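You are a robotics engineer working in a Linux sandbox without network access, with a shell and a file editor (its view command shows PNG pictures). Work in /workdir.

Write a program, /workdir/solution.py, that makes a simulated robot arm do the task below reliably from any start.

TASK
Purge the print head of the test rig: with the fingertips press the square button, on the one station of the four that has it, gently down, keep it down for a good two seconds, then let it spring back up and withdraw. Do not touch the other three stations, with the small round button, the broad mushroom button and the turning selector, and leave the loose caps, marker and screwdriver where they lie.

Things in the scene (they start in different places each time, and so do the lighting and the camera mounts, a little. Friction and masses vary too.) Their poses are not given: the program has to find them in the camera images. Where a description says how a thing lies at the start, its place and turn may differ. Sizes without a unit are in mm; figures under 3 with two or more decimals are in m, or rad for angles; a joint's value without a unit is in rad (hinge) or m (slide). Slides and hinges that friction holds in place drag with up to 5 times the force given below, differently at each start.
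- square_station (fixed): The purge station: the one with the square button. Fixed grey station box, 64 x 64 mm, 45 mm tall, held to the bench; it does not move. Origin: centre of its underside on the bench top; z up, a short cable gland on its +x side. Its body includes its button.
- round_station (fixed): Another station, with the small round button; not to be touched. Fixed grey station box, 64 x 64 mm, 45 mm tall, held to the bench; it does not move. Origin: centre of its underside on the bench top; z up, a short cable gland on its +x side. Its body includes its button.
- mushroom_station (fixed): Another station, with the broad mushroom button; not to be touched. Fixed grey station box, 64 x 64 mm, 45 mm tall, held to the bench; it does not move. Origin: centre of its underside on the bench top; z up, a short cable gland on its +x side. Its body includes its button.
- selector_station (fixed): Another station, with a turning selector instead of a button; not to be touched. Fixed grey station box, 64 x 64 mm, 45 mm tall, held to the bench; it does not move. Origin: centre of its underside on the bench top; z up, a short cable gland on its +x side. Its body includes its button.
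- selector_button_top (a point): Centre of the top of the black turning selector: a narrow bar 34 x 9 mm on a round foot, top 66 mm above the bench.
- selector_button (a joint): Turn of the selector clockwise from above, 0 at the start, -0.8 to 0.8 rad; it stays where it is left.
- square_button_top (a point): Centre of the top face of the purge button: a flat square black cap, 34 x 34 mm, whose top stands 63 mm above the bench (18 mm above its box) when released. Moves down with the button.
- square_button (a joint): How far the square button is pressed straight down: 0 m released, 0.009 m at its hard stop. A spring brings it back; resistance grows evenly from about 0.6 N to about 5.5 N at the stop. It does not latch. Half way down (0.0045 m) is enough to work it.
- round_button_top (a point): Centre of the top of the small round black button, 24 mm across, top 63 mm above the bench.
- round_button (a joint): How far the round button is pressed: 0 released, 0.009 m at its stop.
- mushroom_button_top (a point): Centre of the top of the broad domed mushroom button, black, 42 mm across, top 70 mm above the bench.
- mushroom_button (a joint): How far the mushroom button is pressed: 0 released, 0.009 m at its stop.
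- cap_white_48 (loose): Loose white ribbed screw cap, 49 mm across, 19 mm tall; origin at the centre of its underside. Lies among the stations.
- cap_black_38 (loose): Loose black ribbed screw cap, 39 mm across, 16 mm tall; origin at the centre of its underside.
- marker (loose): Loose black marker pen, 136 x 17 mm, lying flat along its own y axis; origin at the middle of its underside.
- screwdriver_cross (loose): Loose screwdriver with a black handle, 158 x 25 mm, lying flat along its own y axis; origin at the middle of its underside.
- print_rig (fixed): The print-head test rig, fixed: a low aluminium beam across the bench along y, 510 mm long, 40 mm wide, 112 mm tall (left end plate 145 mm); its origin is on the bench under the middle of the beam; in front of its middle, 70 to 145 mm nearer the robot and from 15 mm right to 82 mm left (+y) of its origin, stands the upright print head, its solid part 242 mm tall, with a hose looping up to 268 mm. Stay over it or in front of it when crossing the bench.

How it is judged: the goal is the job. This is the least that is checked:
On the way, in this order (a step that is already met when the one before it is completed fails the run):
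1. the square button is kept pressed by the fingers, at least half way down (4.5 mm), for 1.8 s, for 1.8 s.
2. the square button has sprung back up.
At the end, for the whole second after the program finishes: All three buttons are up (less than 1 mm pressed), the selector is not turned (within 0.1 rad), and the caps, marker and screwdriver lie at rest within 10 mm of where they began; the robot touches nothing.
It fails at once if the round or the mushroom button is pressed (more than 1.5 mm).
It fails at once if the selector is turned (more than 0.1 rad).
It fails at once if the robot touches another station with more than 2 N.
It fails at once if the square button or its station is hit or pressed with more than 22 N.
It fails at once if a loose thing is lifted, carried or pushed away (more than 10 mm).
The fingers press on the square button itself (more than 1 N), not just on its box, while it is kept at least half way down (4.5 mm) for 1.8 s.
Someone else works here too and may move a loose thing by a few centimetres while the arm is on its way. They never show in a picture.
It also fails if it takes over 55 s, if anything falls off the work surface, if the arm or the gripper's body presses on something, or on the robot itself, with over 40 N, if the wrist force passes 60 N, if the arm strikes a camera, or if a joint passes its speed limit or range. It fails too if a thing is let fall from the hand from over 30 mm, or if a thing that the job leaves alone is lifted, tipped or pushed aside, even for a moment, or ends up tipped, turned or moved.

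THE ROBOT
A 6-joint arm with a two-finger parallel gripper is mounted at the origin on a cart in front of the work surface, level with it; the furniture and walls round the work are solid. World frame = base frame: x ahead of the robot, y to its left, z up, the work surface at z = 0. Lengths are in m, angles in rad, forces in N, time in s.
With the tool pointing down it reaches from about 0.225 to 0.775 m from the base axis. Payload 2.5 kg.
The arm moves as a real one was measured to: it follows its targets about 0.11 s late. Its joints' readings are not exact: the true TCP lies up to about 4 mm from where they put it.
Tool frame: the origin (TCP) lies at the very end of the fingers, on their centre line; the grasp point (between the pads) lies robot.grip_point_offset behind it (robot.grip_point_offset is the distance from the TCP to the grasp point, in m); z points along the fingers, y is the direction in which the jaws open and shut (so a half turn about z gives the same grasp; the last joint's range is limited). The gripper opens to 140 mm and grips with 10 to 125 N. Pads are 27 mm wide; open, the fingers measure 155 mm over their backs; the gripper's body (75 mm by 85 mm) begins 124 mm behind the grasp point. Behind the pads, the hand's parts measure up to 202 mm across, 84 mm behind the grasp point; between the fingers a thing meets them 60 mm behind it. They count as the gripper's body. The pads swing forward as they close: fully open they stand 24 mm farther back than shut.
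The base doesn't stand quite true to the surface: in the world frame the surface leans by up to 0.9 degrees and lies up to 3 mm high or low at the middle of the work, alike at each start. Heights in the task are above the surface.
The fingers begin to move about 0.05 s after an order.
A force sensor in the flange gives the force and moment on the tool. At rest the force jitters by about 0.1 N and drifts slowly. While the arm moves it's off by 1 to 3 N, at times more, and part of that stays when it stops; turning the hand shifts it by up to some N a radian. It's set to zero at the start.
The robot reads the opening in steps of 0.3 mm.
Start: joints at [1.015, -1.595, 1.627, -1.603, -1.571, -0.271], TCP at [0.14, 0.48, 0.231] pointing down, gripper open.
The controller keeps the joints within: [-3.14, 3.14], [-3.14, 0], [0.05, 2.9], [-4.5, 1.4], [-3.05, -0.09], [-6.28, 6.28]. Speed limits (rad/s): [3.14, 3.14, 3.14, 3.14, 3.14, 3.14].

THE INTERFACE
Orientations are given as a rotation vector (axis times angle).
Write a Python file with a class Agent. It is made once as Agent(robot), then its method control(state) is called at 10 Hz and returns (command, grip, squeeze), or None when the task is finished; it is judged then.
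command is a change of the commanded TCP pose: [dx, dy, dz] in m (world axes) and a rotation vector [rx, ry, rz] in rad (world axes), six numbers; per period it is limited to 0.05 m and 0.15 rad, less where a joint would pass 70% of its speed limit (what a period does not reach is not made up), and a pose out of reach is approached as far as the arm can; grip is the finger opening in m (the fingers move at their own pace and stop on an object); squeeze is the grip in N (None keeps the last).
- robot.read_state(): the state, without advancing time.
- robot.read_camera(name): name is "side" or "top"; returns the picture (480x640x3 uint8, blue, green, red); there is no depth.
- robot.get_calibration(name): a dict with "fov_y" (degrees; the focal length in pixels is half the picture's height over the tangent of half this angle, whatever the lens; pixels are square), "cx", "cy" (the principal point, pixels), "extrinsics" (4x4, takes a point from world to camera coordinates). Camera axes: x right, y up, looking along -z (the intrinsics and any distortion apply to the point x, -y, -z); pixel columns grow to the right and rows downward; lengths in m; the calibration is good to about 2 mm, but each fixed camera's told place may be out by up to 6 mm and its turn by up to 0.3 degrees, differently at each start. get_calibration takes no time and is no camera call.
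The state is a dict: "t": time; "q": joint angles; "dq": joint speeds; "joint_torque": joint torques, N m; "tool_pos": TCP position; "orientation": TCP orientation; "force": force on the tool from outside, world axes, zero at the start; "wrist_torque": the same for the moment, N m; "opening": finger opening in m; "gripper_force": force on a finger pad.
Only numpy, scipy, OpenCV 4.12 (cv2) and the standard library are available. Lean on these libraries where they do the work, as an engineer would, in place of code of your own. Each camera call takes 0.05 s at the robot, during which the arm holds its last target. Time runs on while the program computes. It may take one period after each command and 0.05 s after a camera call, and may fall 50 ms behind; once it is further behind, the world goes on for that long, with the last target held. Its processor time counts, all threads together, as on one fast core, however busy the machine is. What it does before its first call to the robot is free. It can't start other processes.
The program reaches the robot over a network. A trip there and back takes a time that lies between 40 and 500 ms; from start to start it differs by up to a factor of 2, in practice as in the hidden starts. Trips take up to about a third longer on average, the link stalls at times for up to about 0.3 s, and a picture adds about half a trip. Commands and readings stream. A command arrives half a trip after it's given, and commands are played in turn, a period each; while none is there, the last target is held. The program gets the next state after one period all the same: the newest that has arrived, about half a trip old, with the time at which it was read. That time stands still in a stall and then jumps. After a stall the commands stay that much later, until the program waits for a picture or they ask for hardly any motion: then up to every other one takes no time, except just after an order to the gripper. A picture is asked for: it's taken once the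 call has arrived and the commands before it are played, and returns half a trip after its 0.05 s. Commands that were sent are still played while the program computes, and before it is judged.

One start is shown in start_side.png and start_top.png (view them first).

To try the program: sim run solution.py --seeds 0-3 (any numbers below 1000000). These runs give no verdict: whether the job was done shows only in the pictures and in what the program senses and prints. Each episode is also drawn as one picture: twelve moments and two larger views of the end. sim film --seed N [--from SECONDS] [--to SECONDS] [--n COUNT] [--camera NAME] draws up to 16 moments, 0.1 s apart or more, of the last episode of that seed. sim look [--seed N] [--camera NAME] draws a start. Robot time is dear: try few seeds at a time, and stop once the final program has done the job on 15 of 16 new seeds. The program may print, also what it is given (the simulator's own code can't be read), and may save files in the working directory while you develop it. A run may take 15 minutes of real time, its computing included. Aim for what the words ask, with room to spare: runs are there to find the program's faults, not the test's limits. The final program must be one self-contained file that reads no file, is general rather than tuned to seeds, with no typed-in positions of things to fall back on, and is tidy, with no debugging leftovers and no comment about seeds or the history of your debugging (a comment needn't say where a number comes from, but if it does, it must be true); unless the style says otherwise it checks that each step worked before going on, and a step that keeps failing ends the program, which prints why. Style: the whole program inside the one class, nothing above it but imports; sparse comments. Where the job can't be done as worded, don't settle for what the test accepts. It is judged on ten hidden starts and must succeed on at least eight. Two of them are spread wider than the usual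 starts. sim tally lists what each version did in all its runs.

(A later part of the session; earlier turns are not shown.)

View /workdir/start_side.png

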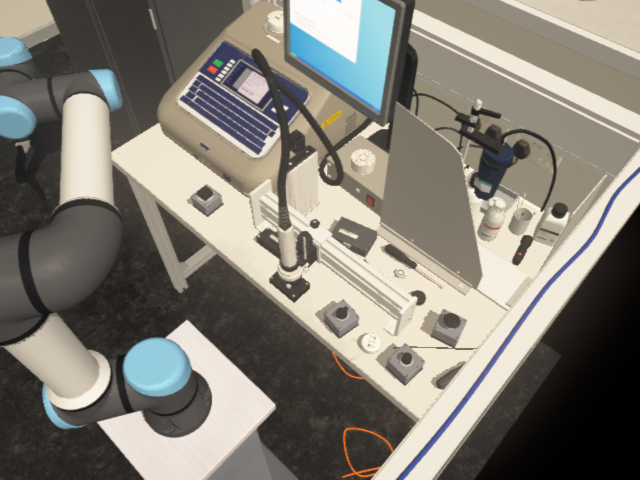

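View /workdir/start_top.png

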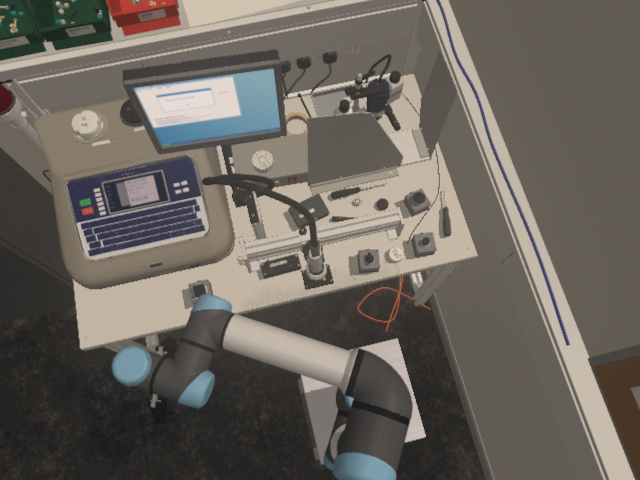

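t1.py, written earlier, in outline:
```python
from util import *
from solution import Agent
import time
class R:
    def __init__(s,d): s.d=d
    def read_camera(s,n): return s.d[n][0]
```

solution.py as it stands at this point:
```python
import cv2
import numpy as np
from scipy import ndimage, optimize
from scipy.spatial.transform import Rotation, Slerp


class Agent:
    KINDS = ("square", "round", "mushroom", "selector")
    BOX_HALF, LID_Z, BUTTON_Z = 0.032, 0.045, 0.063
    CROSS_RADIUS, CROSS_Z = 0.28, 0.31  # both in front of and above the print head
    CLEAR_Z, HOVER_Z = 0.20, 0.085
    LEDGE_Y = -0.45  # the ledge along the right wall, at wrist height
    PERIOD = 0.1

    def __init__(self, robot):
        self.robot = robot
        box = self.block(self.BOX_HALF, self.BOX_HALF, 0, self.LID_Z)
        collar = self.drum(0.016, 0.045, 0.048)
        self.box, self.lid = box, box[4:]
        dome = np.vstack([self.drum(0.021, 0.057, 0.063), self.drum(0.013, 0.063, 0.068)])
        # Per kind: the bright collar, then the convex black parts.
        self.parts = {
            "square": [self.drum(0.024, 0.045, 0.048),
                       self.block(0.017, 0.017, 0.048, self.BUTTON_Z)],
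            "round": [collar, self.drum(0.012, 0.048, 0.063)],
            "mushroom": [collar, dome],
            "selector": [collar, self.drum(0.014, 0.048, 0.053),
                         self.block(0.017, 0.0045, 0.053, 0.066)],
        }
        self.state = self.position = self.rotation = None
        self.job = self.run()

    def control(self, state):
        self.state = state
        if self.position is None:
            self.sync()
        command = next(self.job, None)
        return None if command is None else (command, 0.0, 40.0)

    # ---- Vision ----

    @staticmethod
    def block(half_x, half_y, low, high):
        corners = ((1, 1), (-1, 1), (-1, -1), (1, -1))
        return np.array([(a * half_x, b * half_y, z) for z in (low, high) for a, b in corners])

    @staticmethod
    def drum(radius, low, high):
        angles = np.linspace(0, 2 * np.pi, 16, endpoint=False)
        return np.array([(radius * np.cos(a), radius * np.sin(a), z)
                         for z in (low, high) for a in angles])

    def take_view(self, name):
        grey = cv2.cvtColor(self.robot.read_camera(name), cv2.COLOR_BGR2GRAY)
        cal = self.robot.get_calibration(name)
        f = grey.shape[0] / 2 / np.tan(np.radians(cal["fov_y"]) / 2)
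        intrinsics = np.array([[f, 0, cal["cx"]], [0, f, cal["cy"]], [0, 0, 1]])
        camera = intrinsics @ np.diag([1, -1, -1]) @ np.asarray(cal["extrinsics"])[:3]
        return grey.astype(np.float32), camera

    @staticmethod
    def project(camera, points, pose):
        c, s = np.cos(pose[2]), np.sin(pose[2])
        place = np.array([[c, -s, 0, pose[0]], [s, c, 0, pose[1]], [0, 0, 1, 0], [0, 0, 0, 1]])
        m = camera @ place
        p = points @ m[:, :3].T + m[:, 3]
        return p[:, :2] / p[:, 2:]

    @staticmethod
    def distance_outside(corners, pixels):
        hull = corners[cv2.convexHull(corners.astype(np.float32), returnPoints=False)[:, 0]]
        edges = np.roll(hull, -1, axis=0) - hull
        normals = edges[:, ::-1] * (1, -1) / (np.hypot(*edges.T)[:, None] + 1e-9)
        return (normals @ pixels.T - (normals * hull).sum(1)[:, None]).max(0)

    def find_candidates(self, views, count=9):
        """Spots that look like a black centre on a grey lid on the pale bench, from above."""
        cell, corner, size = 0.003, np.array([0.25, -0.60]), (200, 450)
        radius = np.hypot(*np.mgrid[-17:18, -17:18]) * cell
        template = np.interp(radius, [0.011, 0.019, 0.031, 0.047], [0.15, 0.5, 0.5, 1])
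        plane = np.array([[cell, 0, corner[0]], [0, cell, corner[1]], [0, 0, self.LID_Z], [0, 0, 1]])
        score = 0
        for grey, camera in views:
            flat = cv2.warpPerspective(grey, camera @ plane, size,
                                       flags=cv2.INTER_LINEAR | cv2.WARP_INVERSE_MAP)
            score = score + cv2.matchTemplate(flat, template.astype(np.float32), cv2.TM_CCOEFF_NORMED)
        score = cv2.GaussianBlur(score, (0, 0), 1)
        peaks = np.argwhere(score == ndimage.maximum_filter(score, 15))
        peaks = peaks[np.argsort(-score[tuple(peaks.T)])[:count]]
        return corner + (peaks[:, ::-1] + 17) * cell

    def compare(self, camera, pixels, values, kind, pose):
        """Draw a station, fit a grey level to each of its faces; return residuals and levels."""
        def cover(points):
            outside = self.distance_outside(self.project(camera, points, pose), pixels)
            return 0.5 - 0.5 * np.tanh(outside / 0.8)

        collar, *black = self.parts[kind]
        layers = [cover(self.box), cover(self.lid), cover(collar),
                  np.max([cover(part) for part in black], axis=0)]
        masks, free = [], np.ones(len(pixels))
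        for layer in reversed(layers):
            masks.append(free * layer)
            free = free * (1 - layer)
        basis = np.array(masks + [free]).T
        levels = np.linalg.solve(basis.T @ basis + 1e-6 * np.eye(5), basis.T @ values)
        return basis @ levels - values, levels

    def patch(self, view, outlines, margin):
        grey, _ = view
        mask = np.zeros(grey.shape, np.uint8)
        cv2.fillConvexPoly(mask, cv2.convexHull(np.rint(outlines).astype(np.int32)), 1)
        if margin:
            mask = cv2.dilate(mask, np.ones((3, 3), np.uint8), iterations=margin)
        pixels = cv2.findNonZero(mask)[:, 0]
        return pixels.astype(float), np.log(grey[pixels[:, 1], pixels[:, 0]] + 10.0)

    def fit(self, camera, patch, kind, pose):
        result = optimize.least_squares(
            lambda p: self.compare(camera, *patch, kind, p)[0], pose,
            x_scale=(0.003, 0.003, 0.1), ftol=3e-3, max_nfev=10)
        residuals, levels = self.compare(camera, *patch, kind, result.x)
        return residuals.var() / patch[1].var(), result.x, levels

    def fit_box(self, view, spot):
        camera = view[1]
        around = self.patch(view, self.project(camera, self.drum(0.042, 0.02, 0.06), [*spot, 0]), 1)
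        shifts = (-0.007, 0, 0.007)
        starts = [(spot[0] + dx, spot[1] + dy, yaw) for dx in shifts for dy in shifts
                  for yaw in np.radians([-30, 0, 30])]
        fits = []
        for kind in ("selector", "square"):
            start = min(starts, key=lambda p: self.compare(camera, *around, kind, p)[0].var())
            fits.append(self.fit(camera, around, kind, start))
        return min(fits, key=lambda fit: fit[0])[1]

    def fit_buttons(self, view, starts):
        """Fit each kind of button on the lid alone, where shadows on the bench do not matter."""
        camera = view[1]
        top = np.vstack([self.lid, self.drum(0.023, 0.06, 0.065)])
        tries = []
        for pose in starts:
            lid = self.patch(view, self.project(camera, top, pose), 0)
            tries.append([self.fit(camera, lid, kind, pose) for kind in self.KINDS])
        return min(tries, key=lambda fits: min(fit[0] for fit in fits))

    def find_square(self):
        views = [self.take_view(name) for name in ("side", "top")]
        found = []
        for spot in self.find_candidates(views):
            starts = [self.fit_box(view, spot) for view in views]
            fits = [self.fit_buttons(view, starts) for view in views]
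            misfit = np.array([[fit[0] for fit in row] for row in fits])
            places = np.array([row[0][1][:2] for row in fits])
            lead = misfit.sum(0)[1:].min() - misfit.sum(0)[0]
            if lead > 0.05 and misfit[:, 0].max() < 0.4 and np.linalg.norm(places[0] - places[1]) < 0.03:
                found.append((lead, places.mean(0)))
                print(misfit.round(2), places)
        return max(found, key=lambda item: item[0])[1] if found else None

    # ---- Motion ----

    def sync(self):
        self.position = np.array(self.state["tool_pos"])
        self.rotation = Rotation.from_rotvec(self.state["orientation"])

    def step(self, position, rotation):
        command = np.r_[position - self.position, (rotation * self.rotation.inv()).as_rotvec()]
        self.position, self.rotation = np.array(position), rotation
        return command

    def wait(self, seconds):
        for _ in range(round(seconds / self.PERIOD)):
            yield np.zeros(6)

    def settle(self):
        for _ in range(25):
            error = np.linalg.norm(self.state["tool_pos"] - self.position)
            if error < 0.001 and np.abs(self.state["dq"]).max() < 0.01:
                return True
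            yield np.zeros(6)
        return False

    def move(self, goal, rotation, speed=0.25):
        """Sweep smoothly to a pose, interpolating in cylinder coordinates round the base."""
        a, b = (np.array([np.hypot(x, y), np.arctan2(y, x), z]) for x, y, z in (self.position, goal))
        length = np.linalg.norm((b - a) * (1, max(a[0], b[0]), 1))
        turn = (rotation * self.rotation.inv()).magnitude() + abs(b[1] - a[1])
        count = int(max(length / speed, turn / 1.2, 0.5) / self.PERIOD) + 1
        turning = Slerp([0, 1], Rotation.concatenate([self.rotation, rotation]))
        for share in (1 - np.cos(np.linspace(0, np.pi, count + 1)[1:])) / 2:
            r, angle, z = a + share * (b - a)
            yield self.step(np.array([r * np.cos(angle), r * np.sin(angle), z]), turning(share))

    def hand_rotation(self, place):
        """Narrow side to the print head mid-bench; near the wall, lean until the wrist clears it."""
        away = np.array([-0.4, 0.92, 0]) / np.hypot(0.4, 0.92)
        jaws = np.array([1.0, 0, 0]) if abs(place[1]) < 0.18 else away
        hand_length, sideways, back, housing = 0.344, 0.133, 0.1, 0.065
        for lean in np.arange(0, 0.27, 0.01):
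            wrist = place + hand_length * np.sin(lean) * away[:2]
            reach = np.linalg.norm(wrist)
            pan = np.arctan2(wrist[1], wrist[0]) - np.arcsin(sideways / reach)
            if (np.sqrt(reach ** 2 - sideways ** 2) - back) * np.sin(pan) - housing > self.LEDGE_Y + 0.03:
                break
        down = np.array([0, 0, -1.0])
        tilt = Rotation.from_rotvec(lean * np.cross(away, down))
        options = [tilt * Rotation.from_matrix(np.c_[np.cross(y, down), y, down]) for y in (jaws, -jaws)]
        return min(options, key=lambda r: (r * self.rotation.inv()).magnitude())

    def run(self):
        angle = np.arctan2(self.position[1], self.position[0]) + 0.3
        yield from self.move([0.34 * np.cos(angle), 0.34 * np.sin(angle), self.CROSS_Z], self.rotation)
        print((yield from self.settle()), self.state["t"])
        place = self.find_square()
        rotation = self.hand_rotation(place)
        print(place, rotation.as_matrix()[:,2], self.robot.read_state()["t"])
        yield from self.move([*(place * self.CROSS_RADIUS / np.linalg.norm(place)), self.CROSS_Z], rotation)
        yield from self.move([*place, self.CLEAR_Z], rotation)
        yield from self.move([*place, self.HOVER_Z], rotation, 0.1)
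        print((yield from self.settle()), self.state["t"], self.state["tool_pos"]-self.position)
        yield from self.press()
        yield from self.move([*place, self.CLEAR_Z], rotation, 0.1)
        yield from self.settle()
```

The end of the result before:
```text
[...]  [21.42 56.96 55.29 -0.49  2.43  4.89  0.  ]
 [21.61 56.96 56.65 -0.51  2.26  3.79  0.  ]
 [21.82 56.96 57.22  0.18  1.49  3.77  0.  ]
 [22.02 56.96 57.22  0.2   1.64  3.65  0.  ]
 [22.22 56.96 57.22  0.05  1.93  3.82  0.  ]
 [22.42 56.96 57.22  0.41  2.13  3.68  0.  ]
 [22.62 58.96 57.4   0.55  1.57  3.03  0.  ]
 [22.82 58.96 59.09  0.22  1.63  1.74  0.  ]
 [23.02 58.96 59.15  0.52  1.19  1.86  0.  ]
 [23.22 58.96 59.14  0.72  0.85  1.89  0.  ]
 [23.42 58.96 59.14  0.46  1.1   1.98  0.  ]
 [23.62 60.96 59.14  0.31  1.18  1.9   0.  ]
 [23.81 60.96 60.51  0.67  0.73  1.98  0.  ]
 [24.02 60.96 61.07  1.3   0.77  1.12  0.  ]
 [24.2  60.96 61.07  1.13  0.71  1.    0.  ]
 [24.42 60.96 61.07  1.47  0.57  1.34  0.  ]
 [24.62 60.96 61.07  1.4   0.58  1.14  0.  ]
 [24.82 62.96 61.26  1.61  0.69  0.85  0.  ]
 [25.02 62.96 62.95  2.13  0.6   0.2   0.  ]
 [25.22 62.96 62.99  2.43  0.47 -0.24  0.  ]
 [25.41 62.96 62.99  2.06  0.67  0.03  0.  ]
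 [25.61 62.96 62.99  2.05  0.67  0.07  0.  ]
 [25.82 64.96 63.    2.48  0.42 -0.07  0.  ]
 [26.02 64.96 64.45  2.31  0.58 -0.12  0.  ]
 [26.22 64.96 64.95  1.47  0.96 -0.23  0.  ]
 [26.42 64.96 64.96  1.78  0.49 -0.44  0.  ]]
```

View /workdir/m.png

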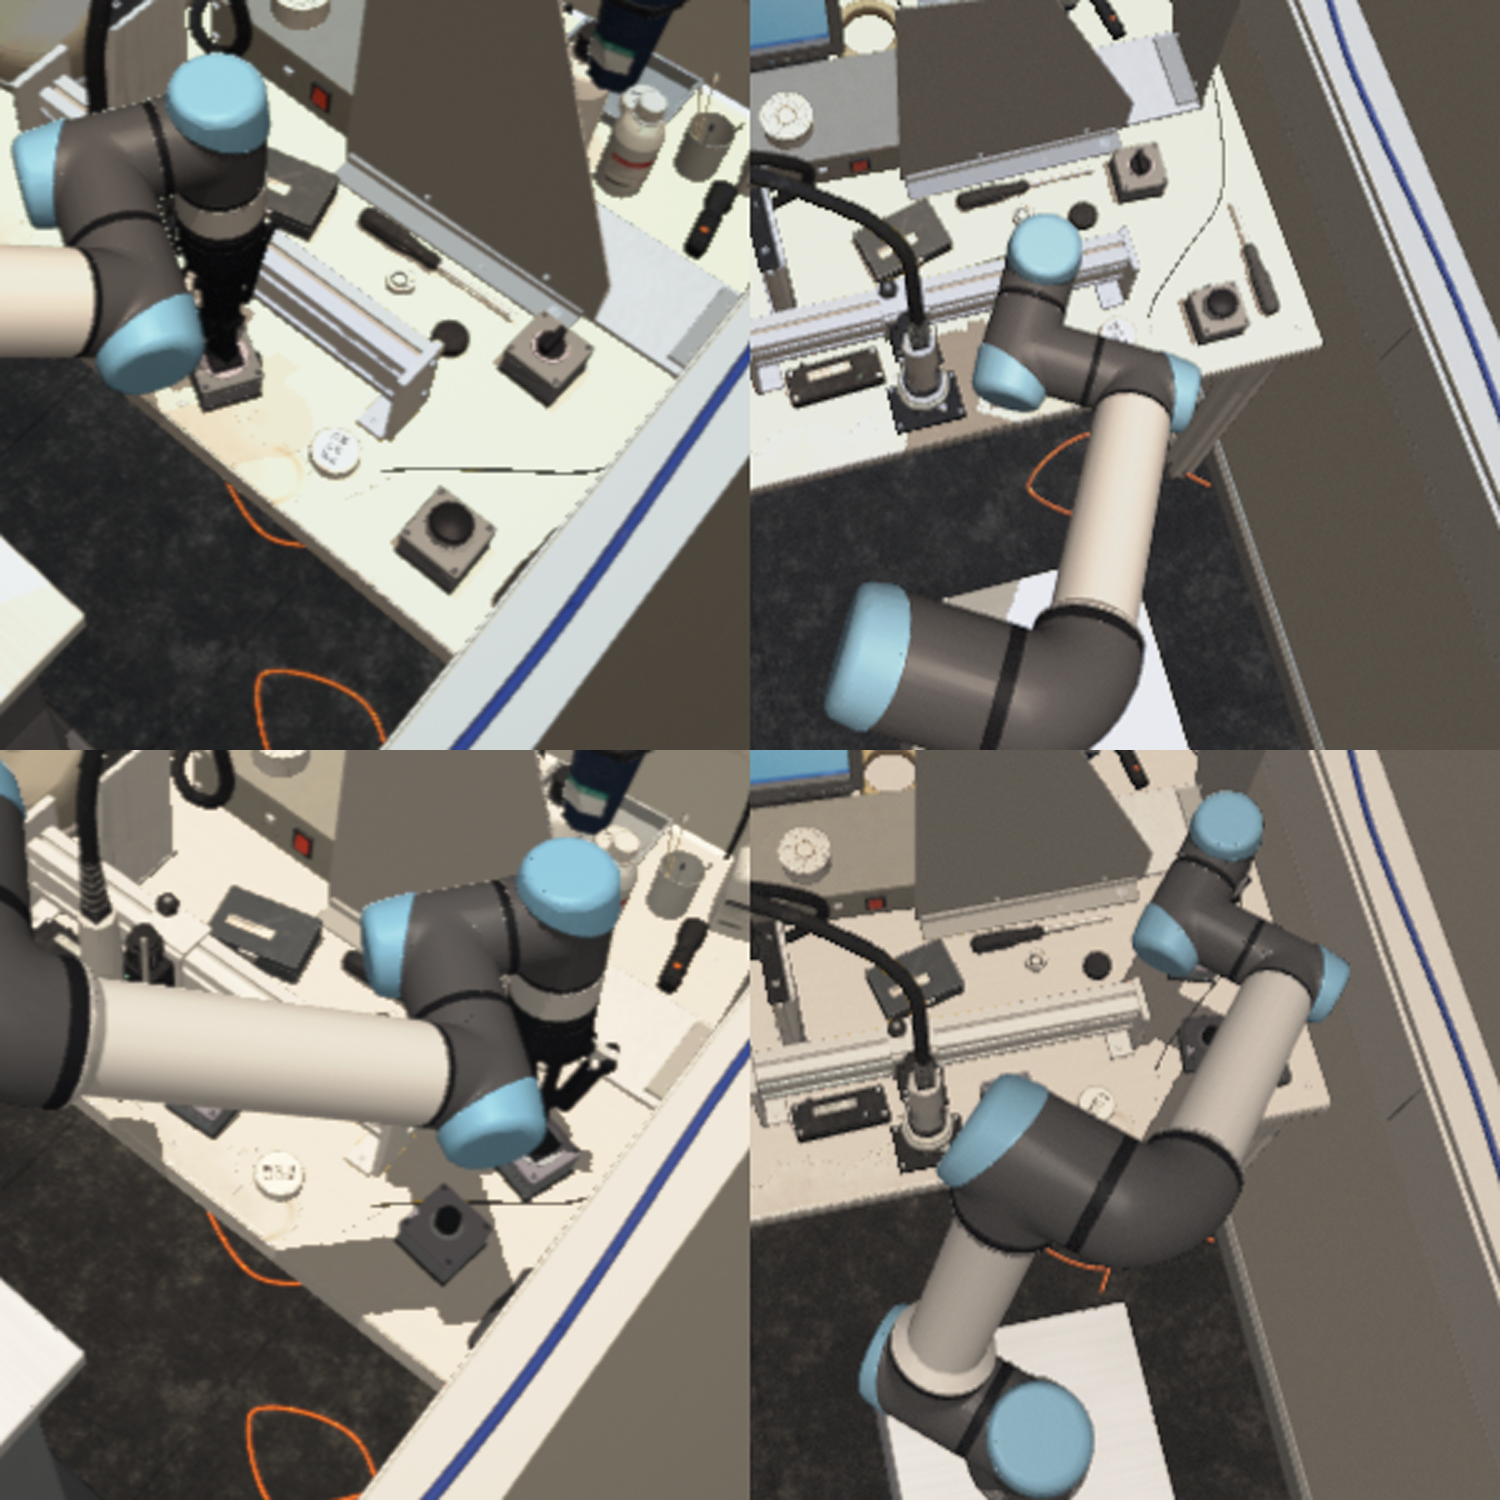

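```bash
cd /workdir; python3 -c "
import numpy as np
np.set_printoptions(suppress=True,linewidth=150,precision=2,threshold=99999)
L=np.load('data/log_0.411_-0.091.npy');print(np.abs(L[:82,5:8]).max(0))
print(np.c_[L[:,0],L[:,1]*1e3,L[:,4]*1e3,L[:,7]][np.argmax(L[:,4]<.1):-20:3])"
cat > solution.py <<'E'
import cv2
import numpy as np
from scipy import ndimage, optimize
from scipy.spatial.transform import Rotation, Slerp


class Agent:
    """Finds the square button in both cameras and presses it by feel with the shut fingers."""

    KINDS = ("square", "round", "mushroom", "selector")
    BOX_HALF, LID_Z, COLLAR_Z, BUTTON_Z = 0.032, 0.045, 0.048, 0.063
    PRELOAD, SPRING = 0.6, (5.5 - 0.6) / 0.009
    DEPTH, HOLD = 0.007, 2.3  # between the working point and the hard stop
    CROSS_RADIUS, CROSS_Z = 0.28, 0.31  # both in front of and above the print head
    CLEAR_Z, HOVER_Z, FLOOR_Z = 0.20, 0.080, 0.049
    LEDGE_Y = -0.45  # the ledge along the right wall, at wrist height
    PERIOD, SQUEEZE = 0.1, 40.0

    class Fault(Exception):
        pass

    def __init__(self, robot):
        self.robot = robot
        self.box = self.block(self.BOX_HALF, self.BOX_HALF, 0, self.LID_Z)
        self.lid = self.box[4:]
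        collar = self.drum(0.016, self.LID_Z, self.COLLAR_Z)
        dome = np.vstack([self.drum(0.021, 0.057, 0.063), self.drum(0.013, 0.063, 0.068)])
        # Per kind: the bright collar, then the convex black parts.
        self.parts = {
            "square": [self.drum(0.024, self.LID_Z, self.COLLAR_Z),
                       self.block(0.017, 0.017, self.COLLAR_Z, self.BUTTON_Z)],
            "round": [collar, self.drum(0.012, self.COLLAR_Z, self.BUTTON_Z)],
            "mushroom": [collar, dome],
            "selector": [collar, self.drum(0.014, self.COLLAR_Z, 0.053),
                         self.block(0.017, 0.0045, 0.053, 0.066)],
        }
        self.state = self.position = self.rotation = None
        self.trace = {}
        self.job = self.run()

    def control(self, state):
        self.state = state
        command = next(self.job, None)
        return None if command is None else (command, 0.0, self.SQUEEZE)

    # ---- The job: generators that yield one command per period ----

    def run(self):
        self.position = np.array(self.state["tool_pos"])
        self.rotation = Rotation.from_rotvec(self.state["orientation"])
        try:
            place = yield from self.look()
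            yield from self.approach(place)
            yield from self.purge()
        except self.Fault as fault:
            print("Stopped:", fault)
        yield from self.withdraw()

    def look(self):
        for _ in range(3):
            # Swing away from the bench, out of the cameras' way.
            angle = np.arctan2(self.position[1], self.position[0]) + 0.25
            yield from self.move([0.34 * np.cos(angle), 0.34 * np.sin(angle), self.CROSS_Z])
            yield from self.settle()
            place = self.find_square()
            if place is not None:
                print("Square button at", place.round(4))
                return place
        raise self.Fault("no square button was seen")

    def approach(self, place):
        if self.state["opening"] > 0.005:
            yield from self.wait(2.0)
            if self.state["opening"] > 0.005:
                raise self.Fault("the fingers did not shut")
        inside = place * self.CROSS_RADIUS / np.linalg.norm(place)
        yield from self.move([*inside, self.CROSS_Z], self.hand_rotation(place))
        yield from self.move([*place, self.CLEAR_Z])
        yield from self.settle()
        yield from self.move([*place, self.HOVER_Z], speed=0.08)
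        yield from self.settle()

    def purge(self):
        hover = self.position.copy()
        for last_try in (False, True):
            try:
                yield from self.touch()
                top = yield from self.hold()
                break
            except self.Fault as fault:
                if last_try or self.state["t"] > 32:
                    raise
                print("Trying again:", fault)
                yield from self.move(hover, speed=0.03, guarded=False)
                yield from self.settle()
        yield from self.release(top)

    def touch(self):
        """Creep down until the spring pushes back, and still does so at rest."""
        self.trace = {}
        yield from self.feel_for(0.6)
        while self.position[2] > self.FLOOR_Z and self.state["t"] < 42:
            if self.push() > 1.5:
                yield from self.feel_for(0.6)
                if self.push() > 1.2 and self.button_top() - self.height() > 0.001:
                    return
            # The command never runs far ahead of the readings, however late they come.
            yield from self.feel(-0.0004 if self.height() - self.position[2] < 0.0015 else 0)
        raise self.Fault("no button was felt")

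    def hold(self):
        """Keep the button at its depth for the whole hold; return its released height."""
        since = None
        while self.state["t"] < 48:
            top = self.button_top()
            depth = top - self.height()
            if depth < 0.0055:
                since = None
            elif since is None:
                since = self.state["t"]
            elif self.state["t"] - since >= self.HOLD:
                print(f"Held {depth * 1000:.1f} mm down with {self.push():.1f} N")
                return top
            if self.position[2] < self.FLOOR_Z - self.DEPTH:
                break
            gap = top - self.DEPTH - self.position[2]
            ahead = self.height() - self.position[2] > 0.002
            yield from self.feel(0 if abs(gap) < 0.0002 or ahead else np.clip(gap, -0.0006, 0.0006))
        raise self.Fault("the button could not be kept down")

    def release(self, top):
        """Rise slowly; a button that springs back keeps pushing up to its released height."""
        self.trace = {}
        while self.position[2] < top + 0.008:
            yield from self.feel(0.0008)
        yield from self.feel_for(0.6)
        short = top - self.button_top()
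        if short > 0.003:
            raise self.Fault("the button was not felt to spring back")
        print(f"Sprang back to within {abs(short) * 1000:.1f} mm of where it was first felt")

    def withdraw(self):
        goal = [*self.position[:2], max(self.position[2], self.CLEAR_Z)]
        yield from self.move(goal, speed=0.12, guarded=False)
        yield from self.wait(0.8)

    # ---- Touch ----

    def height(self):
        return self.state["tool_pos"][2]

    def feel(self, rise):
        self.trace[self.state["t"]] = (self.height(), self.state["force"][2])
        if rise <= 0 and self.push() > 8:
            raise self.Fault("the fingers met something hard")
        yield self.step(self.position + (0, 0, rise), self.rotation)

    def feel_for(self, seconds):
        for _ in range(round(seconds / self.PERIOD)):
            yield from self.feel(0)

    def push(self):
        """The present upward force, over what the sensor read a little higher up."""
        z, force = np.array(list(self.trace.values())).T
        free = (z > z[-1] + 0.008) & (z < z[-1] + 0.014) | (z > z.max() - 0.0005) & (z < z[-1] + 0.014)
        return force[-3:].mean() - np.median(force[free])

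    def button_top(self):
        """Fit the spring's known force curve, with a free sensor offset, to the trace."""
        z, force = np.array(list(self.trace.values())).T
        near = z < z.min() + 0.016
        tops = z.min() + np.arange(0, 0.012, 0.0001)
        depth = tops[:, None] - z[near]
        spring = np.where(depth > 0, self.PRELOAD + self.SPRING * depth, 0)
        return tops[(force[near] - spring).var(axis=1).argmin()]

    # ---- Motion ----

    def step(self, position, rotation):
        command = np.r_[position - self.position, (rotation * self.rotation.inv()).as_rotvec()]
        self.position, self.rotation = position, rotation
        return command

    def wait(self, seconds):
        for _ in range(round(seconds / self.PERIOD)):
            yield np.zeros(6)

    def settle(self):
        for _ in range(30):
            error = np.linalg.norm(self.state["tool_pos"] - self.position)
            if error < 0.001 and np.abs(self.state["dq"]).max() < 0.01:
                return
            yield np.zeros(6)
        raise self.Fault("the arm did not reach its goal")

    def move(self, goal, rotation=None, speed=0.22, guarded=True):
        """Sweep smoothly to a pose, interpolating in cylinder coordinates round the base."""
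        rotation = self.rotation if rotation is None else rotation
        a, b = (np.array([np.hypot(x, y), np.arctan2(y, x), z]) for x, y, z in (self.position, goal))
        length = np.linalg.norm((b - a) * (1, max(a[0], b[0]), 1))
        turn = (rotation * self.rotation.inv()).magnitude() + abs(b[1] - a[1])
        count = int(max(length / speed, turn / 1.2, 0.5) / self.PERIOD) + 1
        turning = Slerp([0, 1], Rotation.concatenate([self.rotation, rotation]))
        for share in (1 - np.cos(np.linspace(0, np.pi, count + 1)[1:])) / 2:
            if guarded and np.linalg.norm(self.state["force"]) > 20:
                raise self.Fault("the hand ran into something")
            r, angle, z = a + share * (b - a)
            yield self.step(np.array([r * np.cos(angle), r * np.sin(angle), z]), turning(share))

    def hand_rotation(self, place):
        """Narrow side to the print head mid-bench; near the wall, lean until the wrist clears it."""
        away = np.array([-0.4, 0.92, 0]) / np.hypot(0.4, 0.92)
        jaws = np.array([1.0, 0, 0]) if abs(place[1]) < 0.18 else away
        hand_length, sideways, back, housing, margin = 0.344, 0.133, 0.1, 0.065, 0.03
        for lean in np.arange(0, 0.27, 0.01):
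            wrist = place + hand_length * np.sin(lean) * away[:2]
            reach = np.linalg.norm(wrist)
            pan = np.arctan2(wrist[1], wrist[0]) - np.arcsin(sideways / reach)
            forearm_end_y = (np.sqrt(reach ** 2 - sideways ** 2) - back) * np.sin(pan)
            if forearm_end_y - housing > self.LEDGE_Y + margin:
                break
        down = np.array([0, 0, -1.0])
        tilt = Rotation.from_rotvec(lean * np.cross(away, down))
        options = [tilt * Rotation.from_matrix(np.c_[np.cross(y, down), y, down]) for y in (jaws, -jaws)]
        return min(options, key=lambda r: (r * self.rotation.inv()).magnitude())

    # ---- Vision ----

    def find_square(self):
        """The place that both cameras see as a square button rather than any other kind."""
        views = [self.take_view(name) for name in ("side", "top")]
        found = []
        for spot in self.find_candidates(views):
            starts = [self.fit_box(view, spot) for view in views]
            fits = [self.fit_buttons(view, starts) for view in views]
            misfit = np.array([[fit[0] for fit in row] for row in fits])
            places = np.array([row[0][1][:2] for row in fits])
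            lead = misfit.sum(0)[1:].min() - misfit.sum(0)[0]
            agree = np.linalg.norm(places[0] - places[1]) < 0.03
            if lead > 0.04 and misfit[:, 0].max() < 0.45 and agree:
                found.append((lead / misfit[:, 0].sum(), places.mean(0)))
        return max(found, key=lambda item: item[0])[1] if found else None

    def take_view(self, name):
        grey = cv2.cvtColor(self.robot.read_camera(name), cv2.COLOR_BGR2GRAY)
        cal = self.robot.get_calibration(name)
        f = grey.shape[0] / 2 / np.tan(np.radians(cal["fov_y"]) / 2)
        intrinsics = np.array([[f, 0, cal["cx"]], [0, f, cal["cy"]], [0, 0, 1]])
        camera = intrinsics @ np.diag([1, -1, -1]) @ np.asarray(cal["extrinsics"])[:3]
        return grey.astype(np.float32), camera

    def find_candidates(self, views, count=10):
        """Spots that look like a black centre on a grey lid on the pale bench, from above."""
        cell, half, corner, size = 0.003, 17, np.array([0.28, -0.52]), (165, 400)
        radius = np.hypot(*np.mgrid[-half:half + 1, -half:half + 1]) * cell
        template = np.interp(radius, [0.011, 0.019, 0.031, 0.047], [0.15, 0.5, 0.5, 1])
        plane = np.array([[cell, 0, corner[0]], [0, cell, corner[1]], [0, 0, self.LID_Z], [0, 0, 1]])
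        score = 0
        for grey, camera in views:
            flat = cv2.warpPerspective(grey, camera @ plane, size,
                                       flags=cv2.INTER_LINEAR | cv2.WARP_INVERSE_MAP)
            score = score + cv2.matchTemplate(flat, template.astype(np.float32), cv2.TM_CCOEFF_NORMED)
        score = cv2.GaussianBlur(score, (0, 0), 1)
        peaks = np.argwhere(score == ndimage.maximum_filter(score, 15))
        peaks = peaks[np.argsort(-score[tuple(peaks.T)])[:count]]
        return corner + (peaks[:, ::-1] + half) * cell

    def fit_box(self, view, spot):
        camera = view[1]
        around = self.patch(view, self.drum(0.045, 0.02, 0.06), [*spot, 0])
        shifts = (-0.007, 0, 0.007)
        starts = [(spot[0] + dx, spot[1] + dy, yaw) for dx in shifts for dy in shifts
                  for yaw in np.radians([-30, 0, 30])]
        fits = []
        for kind in ("selector", "square"):
            start = min(starts, key=lambda pose: self.residuals(pose, camera, around, kind).var())
            fits.append(self.fit(start, camera, around, kind))
        return min(fits, key=lambda fit: fit[0])[1]

    def fit_buttons(self, view, starts):
        """Fit each kind of button on the lid alone, where shadows on the bench do not matter."""
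        top = np.vstack([self.lid, self.drum(0.023, 0.06, 0.065)])
        tries = []
        for pose in starts:
            lid = self.patch(view, top, pose)
            tries.append([self.fit(pose, view[1], lid, kind) for kind in self.KINDS])
        return min(tries, key=lambda fits: min(fit[0] for fit in fits))

    def fit(self, pose, camera, patch, kind):
        """Refine (x, y, yaw); return the share of the patch's variance left over, and the pose."""
        result = optimize.least_squares(self.residuals, pose, args=(camera, patch, kind),
                                        x_scale=(0.003, 0.003, 0.1), ftol=3e-3, max_nfev=10)
        return (result.fun.var() + 1e-6) / (patch[1].var() + 1e-6), result.x

    def residuals(self, pose, camera, patch, kind):
        """Draw a station with the best-fitting shade for each part and compare it to the patch."""
        pixels, values = patch

        def cover(points):
            outside = self.distance_outside(self.project(camera, points, pose), pixels)
            return 0.5 - 0.5 * np.tanh(outside / 0.8)

        collar, *black = self.parts[kind]
        front_to_back = [np.max([cover(part) for part in black], axis=0),
                         cover(collar), cover(self.lid), cover(self.box), 1]
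        masks, free = [], 1
        for layer in front_to_back:
            masks.append(free * layer)
            free = free * (1 - layer)
        basis = np.array(masks)
        shades = np.linalg.solve(basis @ basis.T + 1e-6 * np.eye(len(basis)), basis @ values)
        return shades @ basis - values

    def patch(self, view, shape, pose):
        """The pixels that a convex shape covers, and their log brightness."""
        grey, camera = view
        outline = np.clip(self.project(camera, shape, pose), 0, np.array(grey.shape[::-1]) - 1)
        mask = np.zeros(grey.shape, np.uint8)
        cv2.fillConvexPoly(mask, cv2.convexHull(np.rint(outline).astype(np.int32)), 1)
        pixels = cv2.findNonZero(mask)[:, 0]
        return pixels.astype(float), np.log(grey[pixels[:, 1], pixels[:, 0]].astype(float) + 10)

    @staticmethod
    def project(camera, points, pose):
        c, s = np.cos(pose[2]), np.sin(pose[2])
        matrix = camera @ np.array([[c, -s, 0, pose[0]], [s, c, 0, pose[1]], [0, 0, 1, 0], [0, 0, 0, 1]])
        image = points @ matrix[:, :3].T + matrix[:, 3]
        return image[:, :2] / image[:, 2:]

    @staticmethod
    def distance_outside(corners, pixels):
        hull = corners[cv2.convexHull(corners.astype(np.float32), returnPoints=False)[:, 0]]
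        edges = np.roll(hull, -1, axis=0) - hull
        normals = edges[:, ::-1] * (1, -1) / (np.hypot(*edges.T)[:, None] + 1e-9)
        return (normals @ pixels.T - (normals * hull).sum(1)[:, None]).max(0)

    @staticmethod
    def block(half_x, half_y, low, high):
        corners = ((1, 1), (-1, 1), (-1, -1), (1, -1))
        return np.array([(a * half_x, b * half_y, z) for z in (low, high) for a, b in corners])

    @staticmethod
    def drum(radius, low, high):
        angles = np.linspace(0, 2 * np.pi, 16, endpoint=False)
        return np.array([(radius * np.cos(a), radius * np.sin(a), z)
                         for z in (low, high) for a in angles])
E
cat > t3.py <<'E'
from t1 import *
import solution,multiprocessing as mp
src=open('solution.py').read().replace("            if lead > 0.04","            self.dbg.append((round(lead,2),misfit[:,0].round(2).tolist(),bool(agree),spot.round(2).tolist()))\n            if lead > 0.04")
ns={};exec(src,ns)
def go(d):
    a=ns['Agent'](R(d));a.dbg=[];p=a.find_square()
    b=sorted([x for x in a.dbg if max(x[1])<.6],reverse=True)[:2]
    crop=np.zeros((100,200,3),np.uint8) if p is None else np.hstack([rect(d[n][0],d[n+'_cal'],.063,p[0]-.05,p[0]+.05,p[1]-.05,p[1]+.05)[:100,:100] for n in ('side','top')])
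    return p,str(b).replace('np.float64',''),crop
with mp.Pool(4) as P_: o=P_.map(go,load()+load('data/l_*')[4:])
for i,(p,b,c) in enumerate(o): print(i,p if p is None else p.round(3),b)
cv2.imwrite('m.png',np.vstack([np.hstack([x[2] for x in o[i:i+8]]) for i in range(0,40,8)]))
E
OMP_NUM_THREADS=1 OPENBLAS_NUM_THREADS=1 python3 t3.py
```

View /workdir/m.png

```text
[2.71 2.08 2.37]
[[ 8.14 85.   92.33 -0.28]
 [ 8.44 85.   85.03  0.16]
 [ 8.73 85.   85.    0.17]
 [ 9.04 85.   85.    0.13]
 [ 9.33 85.   85.    0.4 ]
 [ 9.64 83.8  84.82  0.71]
 [ 9.94 82.   83.11  0.11]
 [10.23 80.2  81.36 -0.15]
 [10.54 78.4  79.51  0.19]
 [10.83 76.6  77.75  0.53]
 [11.13 74.8  75.96  0.48]
 [11.43 73.   74.15  0.34]
 [11.72 71.2  72.4   0.34]
 [12.03 69.4  70.56  0.6 ]
 [12.33 67.6  68.76  0.52]
 [12.63 65.8  66.95  0.5 ]
 [12.93 64.   65.16  0.84]
 [13.24 62.2  63.35  1.63]
 [13.53 60.4  61.63  2.1 ]
 [13.84 58.6  59.81  3.41]
 [14.14 57.76 58.18  4.81]
 [14.43 57.4  57.77  4.47]
 [14.74 57.04 57.4   4.83]
 [15.03 56.68 57.07  5.79]
 [15.26 56.32 56.79  5.63]
 [15.63 55.96 56.35  5.33]
 [15.93 55.6  56.04  8.24]
 [16.23 55.6  55.93 10.82]
 [16.52 55.6  55.94 10.84]
 [16.83 55.6  55.93 10.68]
 [17.48 57.6  56.33  4.82]
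 [17.77 57.6  57.72  3.96]
 [18.08 57.6  57.73  4.1 ]
 [18.38 57.6  57.73  3.84]
 [18.68 59.6  59.43  3.2 ]
 [18.98 59.6  59.7   3.06]
 [19.27 59.6  59.7   3.38]
 [19.57 61.6  59.69  3.13]
 [19.88 61.6  61.63  2.31]
 [20.18 61.6  61.67  2.26]
 [20.48 61.6  61.68  2.53]
 [20.78 63.6  62.27  1.51]
 [21.08 63.6  63.63  1.45]
 [21.38 63.6  63.64  1.84]
 [21.68 63.6  63.64  1.54]
 [21.98 65.6  65.35 -0.14]
 [22.27 65.6  65.6   0.08]
 [22.57 65.6  65.6  -0.1 ]
 [22.88 67.6  65.6  -0.08]
 [23.18 67.6  67.58 -0.48]
 [23.48 67.6  67.6  -0.27]]
0 [ 0.401 -0.347] [((0.18), [0.15, 0.08], True, [0.39, -0.35]), ((-0.04), [0.19, 0.12], True, [0.59, -0.24])]
1 [0.402 0.29 ] [((0.26), [0.14, 0.08], True, [0.4, 0.29]), ((0.06), [0.36, 0.27], True, [0.53, 0.36])]
2 [ 0.408 -0.344] [((0.25), [0.09, 0.13], True, [0.4, -0.34]), ((0.02), [0.04, 0.19], True, [0.72, -0.3])]
3 [ 0.415 -0.344] [((0.23), [0.08, 0.04], True, [0.41, -0.34]), ((0.07), [0.25, 0.53], True, [0.48, 0.04])]
4 [ 0.435 -0.339] [((0.27), [0.08, 0.11], True, [0.43, -0.34]), ((-0.03), [0.53, 0.33], True, [0.39, 0.02])]
5 [ 0.419 -0.087] [((0.3), [0.1, 0.08], True, [0.41, -0.09]), ((-0.01), [0.57, 0.35], True, [0.39, 0.02])]
6 [ 0.411 -0.185] [((0.27), [0.08, 0.06], True, [0.4, -0.19]), ((-0.02), [0.54, 0.29], True, [0.39, 0.02])]
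7 [ 0.433 -0.104] [((0.27), [0.08, 0.09], True, [0.42, -0.11]), ((-0.03), [0.56, 0.31], True, [0.39, 0.02])]
8 [ 0.42  -0.115] [((0.26), [0.06, 0.1], True, [0.41, -0.12]), ((-0.05), [0.56, 0.38], True, [0.39, 0.02])]
9 [ 0.429 -0.109] [((0.23), [0.08, 0.11], True, [0.42, -0.11]), ((-0.02), [0.56, 0.55], True, [0.51, -0.24])]
10 [ 0.407 -0.329] [((0.23), [0.05, 0.08], True, [0.4, -0.33]), ((-0.02), [0.5, 0.56], True, [0.45, 0.17])]
11 [0.433 0.325] [((0.17), [0.21, 0.11], True, [0.43, 0.32]), ((-0.01), [0.5, 0.38], True, [0.39, 0.02])]
12 [0.43  0.391] [((0.28), [0.12, 0.08], True, [0.43, 0.39]), ((-0.03), [0.59, 0.36], True, [0.39, 0.02])]
13 [ 0.426 -0.185] [((0.29), [0.08, 0.09], True, [0.42, -0.18]), ((-0.02), [0.57, 0.57], True, [0.5, -0.24])]
14 [ 0.439 -0.328] [((0.27), [0.04, 0.1], True, [0.43, -0.32]), ((-0.07), [0.58, 0.44], True, [0.54, 0.37])]
15 [0.449 0.358] [((0.19), [0.14, 0.07], True, [0.44, 0.35]), ((0.04), [0.35, 0.37], False, [0.72, -0.29])]
16 [ 0.59  -0.313] [((0.26), [0.09, 0.13], True, [0.58, -0.31]), ((-0.01), [0.57, 0.46], True, [0.54, 0.55])]
17 [ 0.418 -0.338] [((0.3), [0.1, 0.08], True, [0.41, -0.34]), ((0.0), [0.58, 0.52], True, [0.5, -0.24])]
18 [ 0.586 -0.358] [((0.19), [0.08, 0.1], True, [0.58, -0.36]), ((-0.03), [0.56, 0.54], True, [0.5, -0.24])]
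19 [ 0.424 -0.316] [((0.26), [0.08, 0.11], True, [0.42, -0.31]), ((-0.04), [0.53, 0.59], True, [0.45, 0.17])]
20 [ 0.415 -0.119] [((0.19), [0.05, 0.24], True, [0.41, -0.12]), ((-0.07), [0.31, 0.45], True, [0.54, 0.36])]
21 [ 0.606 -0.325] [((0.19), [0.11, 0.09], True, [0.6, -0.32]), ((-0.02), [0.58, 0.3], True, [0.39, 0.02])]
22 [0.397 0.399] [((0.11), [0.07, 0.3], True, [0.4, 0.4]), ((-0.02), [0.52, 0.58], True, [0.65, -0.11])]
23 [ 0.593 -0.32 ] [((0.1), [0.12, 0.09], True, [0.58, -0.32]), ((0.0), [0.24, 0.48], True, [0.4, 0.57])]
24 [0.431 0.369] [((0.18), [0.12, 0.1], True, [0.42, 0.36]), ((0.05), [0.41, 0.51], True, [0.61, 0.19])]
25 [ 0.626 -0.336] [((0.1), [0.2, 0.13], True, [0.61, -0.33]), ((-0.01), [0.38, 0.1], True, [0.58, -0.23])]
26 [0.42  0.371] [((0.14), [0.11, 0.08], True, [0.42, 0.36]), ((-0.02), [0.58, 0.57], True, [0.65, -0.11])]
27 [0.413 0.379] [((0.1), [0.1, 0.14], True, [0.41, 0.38]), ((0.0), [0.59, 0.47], True, [0.54, 0.55])]
28 [ 0.42  -0.097] [((0.27), [0.1, 0.09], True, [0.41, -0.1]), ((-0.01), [0.52, 0.41], True, [0.54, 0.56])]
29 [0.434 0.34 ] [((0.22), [0.05, 0.06], True, [0.43, 0.34]), ((-0.04), [0.55, 0.41], True, [0.39, 0.02])]
30 [0.435 0.37 ] [((0.13), [0.07, 0.12], True, [0.43, 0.37]), ((0.04), [0.49, 0.57], True, [0.65, -0.11])]
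31 [ 0.422 -0.153] [((0.22), [0.13, 0.23], True, [0.41, -0.15]), ((-0.01), [0.55, 0.42], True, [0.54, 0.56])]
32 [ 0.416 -0.131] [((0.26), [0.06, 0.09], True, [0.41, -0.13]), ((-0.0), [0.33, 0.51], True, [0.61, 0.19])]
33 [ 0.419 -0.086] [((0.18), [0.06, 0.1], True, [0.41, -0.09]), ((0.01), [0.56, 0.59], True, [0.65, -0.11])]
34 [ 0.634 -0.344] [((0.21), [0.05, 0.08], True, [0.62, -0.34]), ((-0.04), [0.09, 0.12], True, [0.42, -0.31])]
35 [ 0.429 -0.1  ] [((0.22), [0.09, 0.06], True, [0.42, -0.1]), ((0.02), [0.58, 0.21], True, [0.62, -0.02])]
36 [ 0.559 -0.34 ] [((0.24), [0.07, 0.07], True, [0.55, -0.34]), ((-0.02), [0.58, 0.33], True, [0.39, 0.02])]
37 [0.406 0.313] [((0.22), [0.08, 0.07], True, [0.4, 0.31]), ((-0.03), [0.59, 0.55], True, [0.5, -0.24])]
38 [ 0.406 -0.305] [((0.36), [0.08, 0.07], True, [0.4, -0.3]), ((-0.02), [0.57, 0.3], True, [0.39, 0.02])]
39 [ 0.436 -0.312] [((0.37), [0.08, 0.11], True, [0.43, -0.31]), ((-0.04), [0.53, 0.37], True, [0.39, 0.02])]
```

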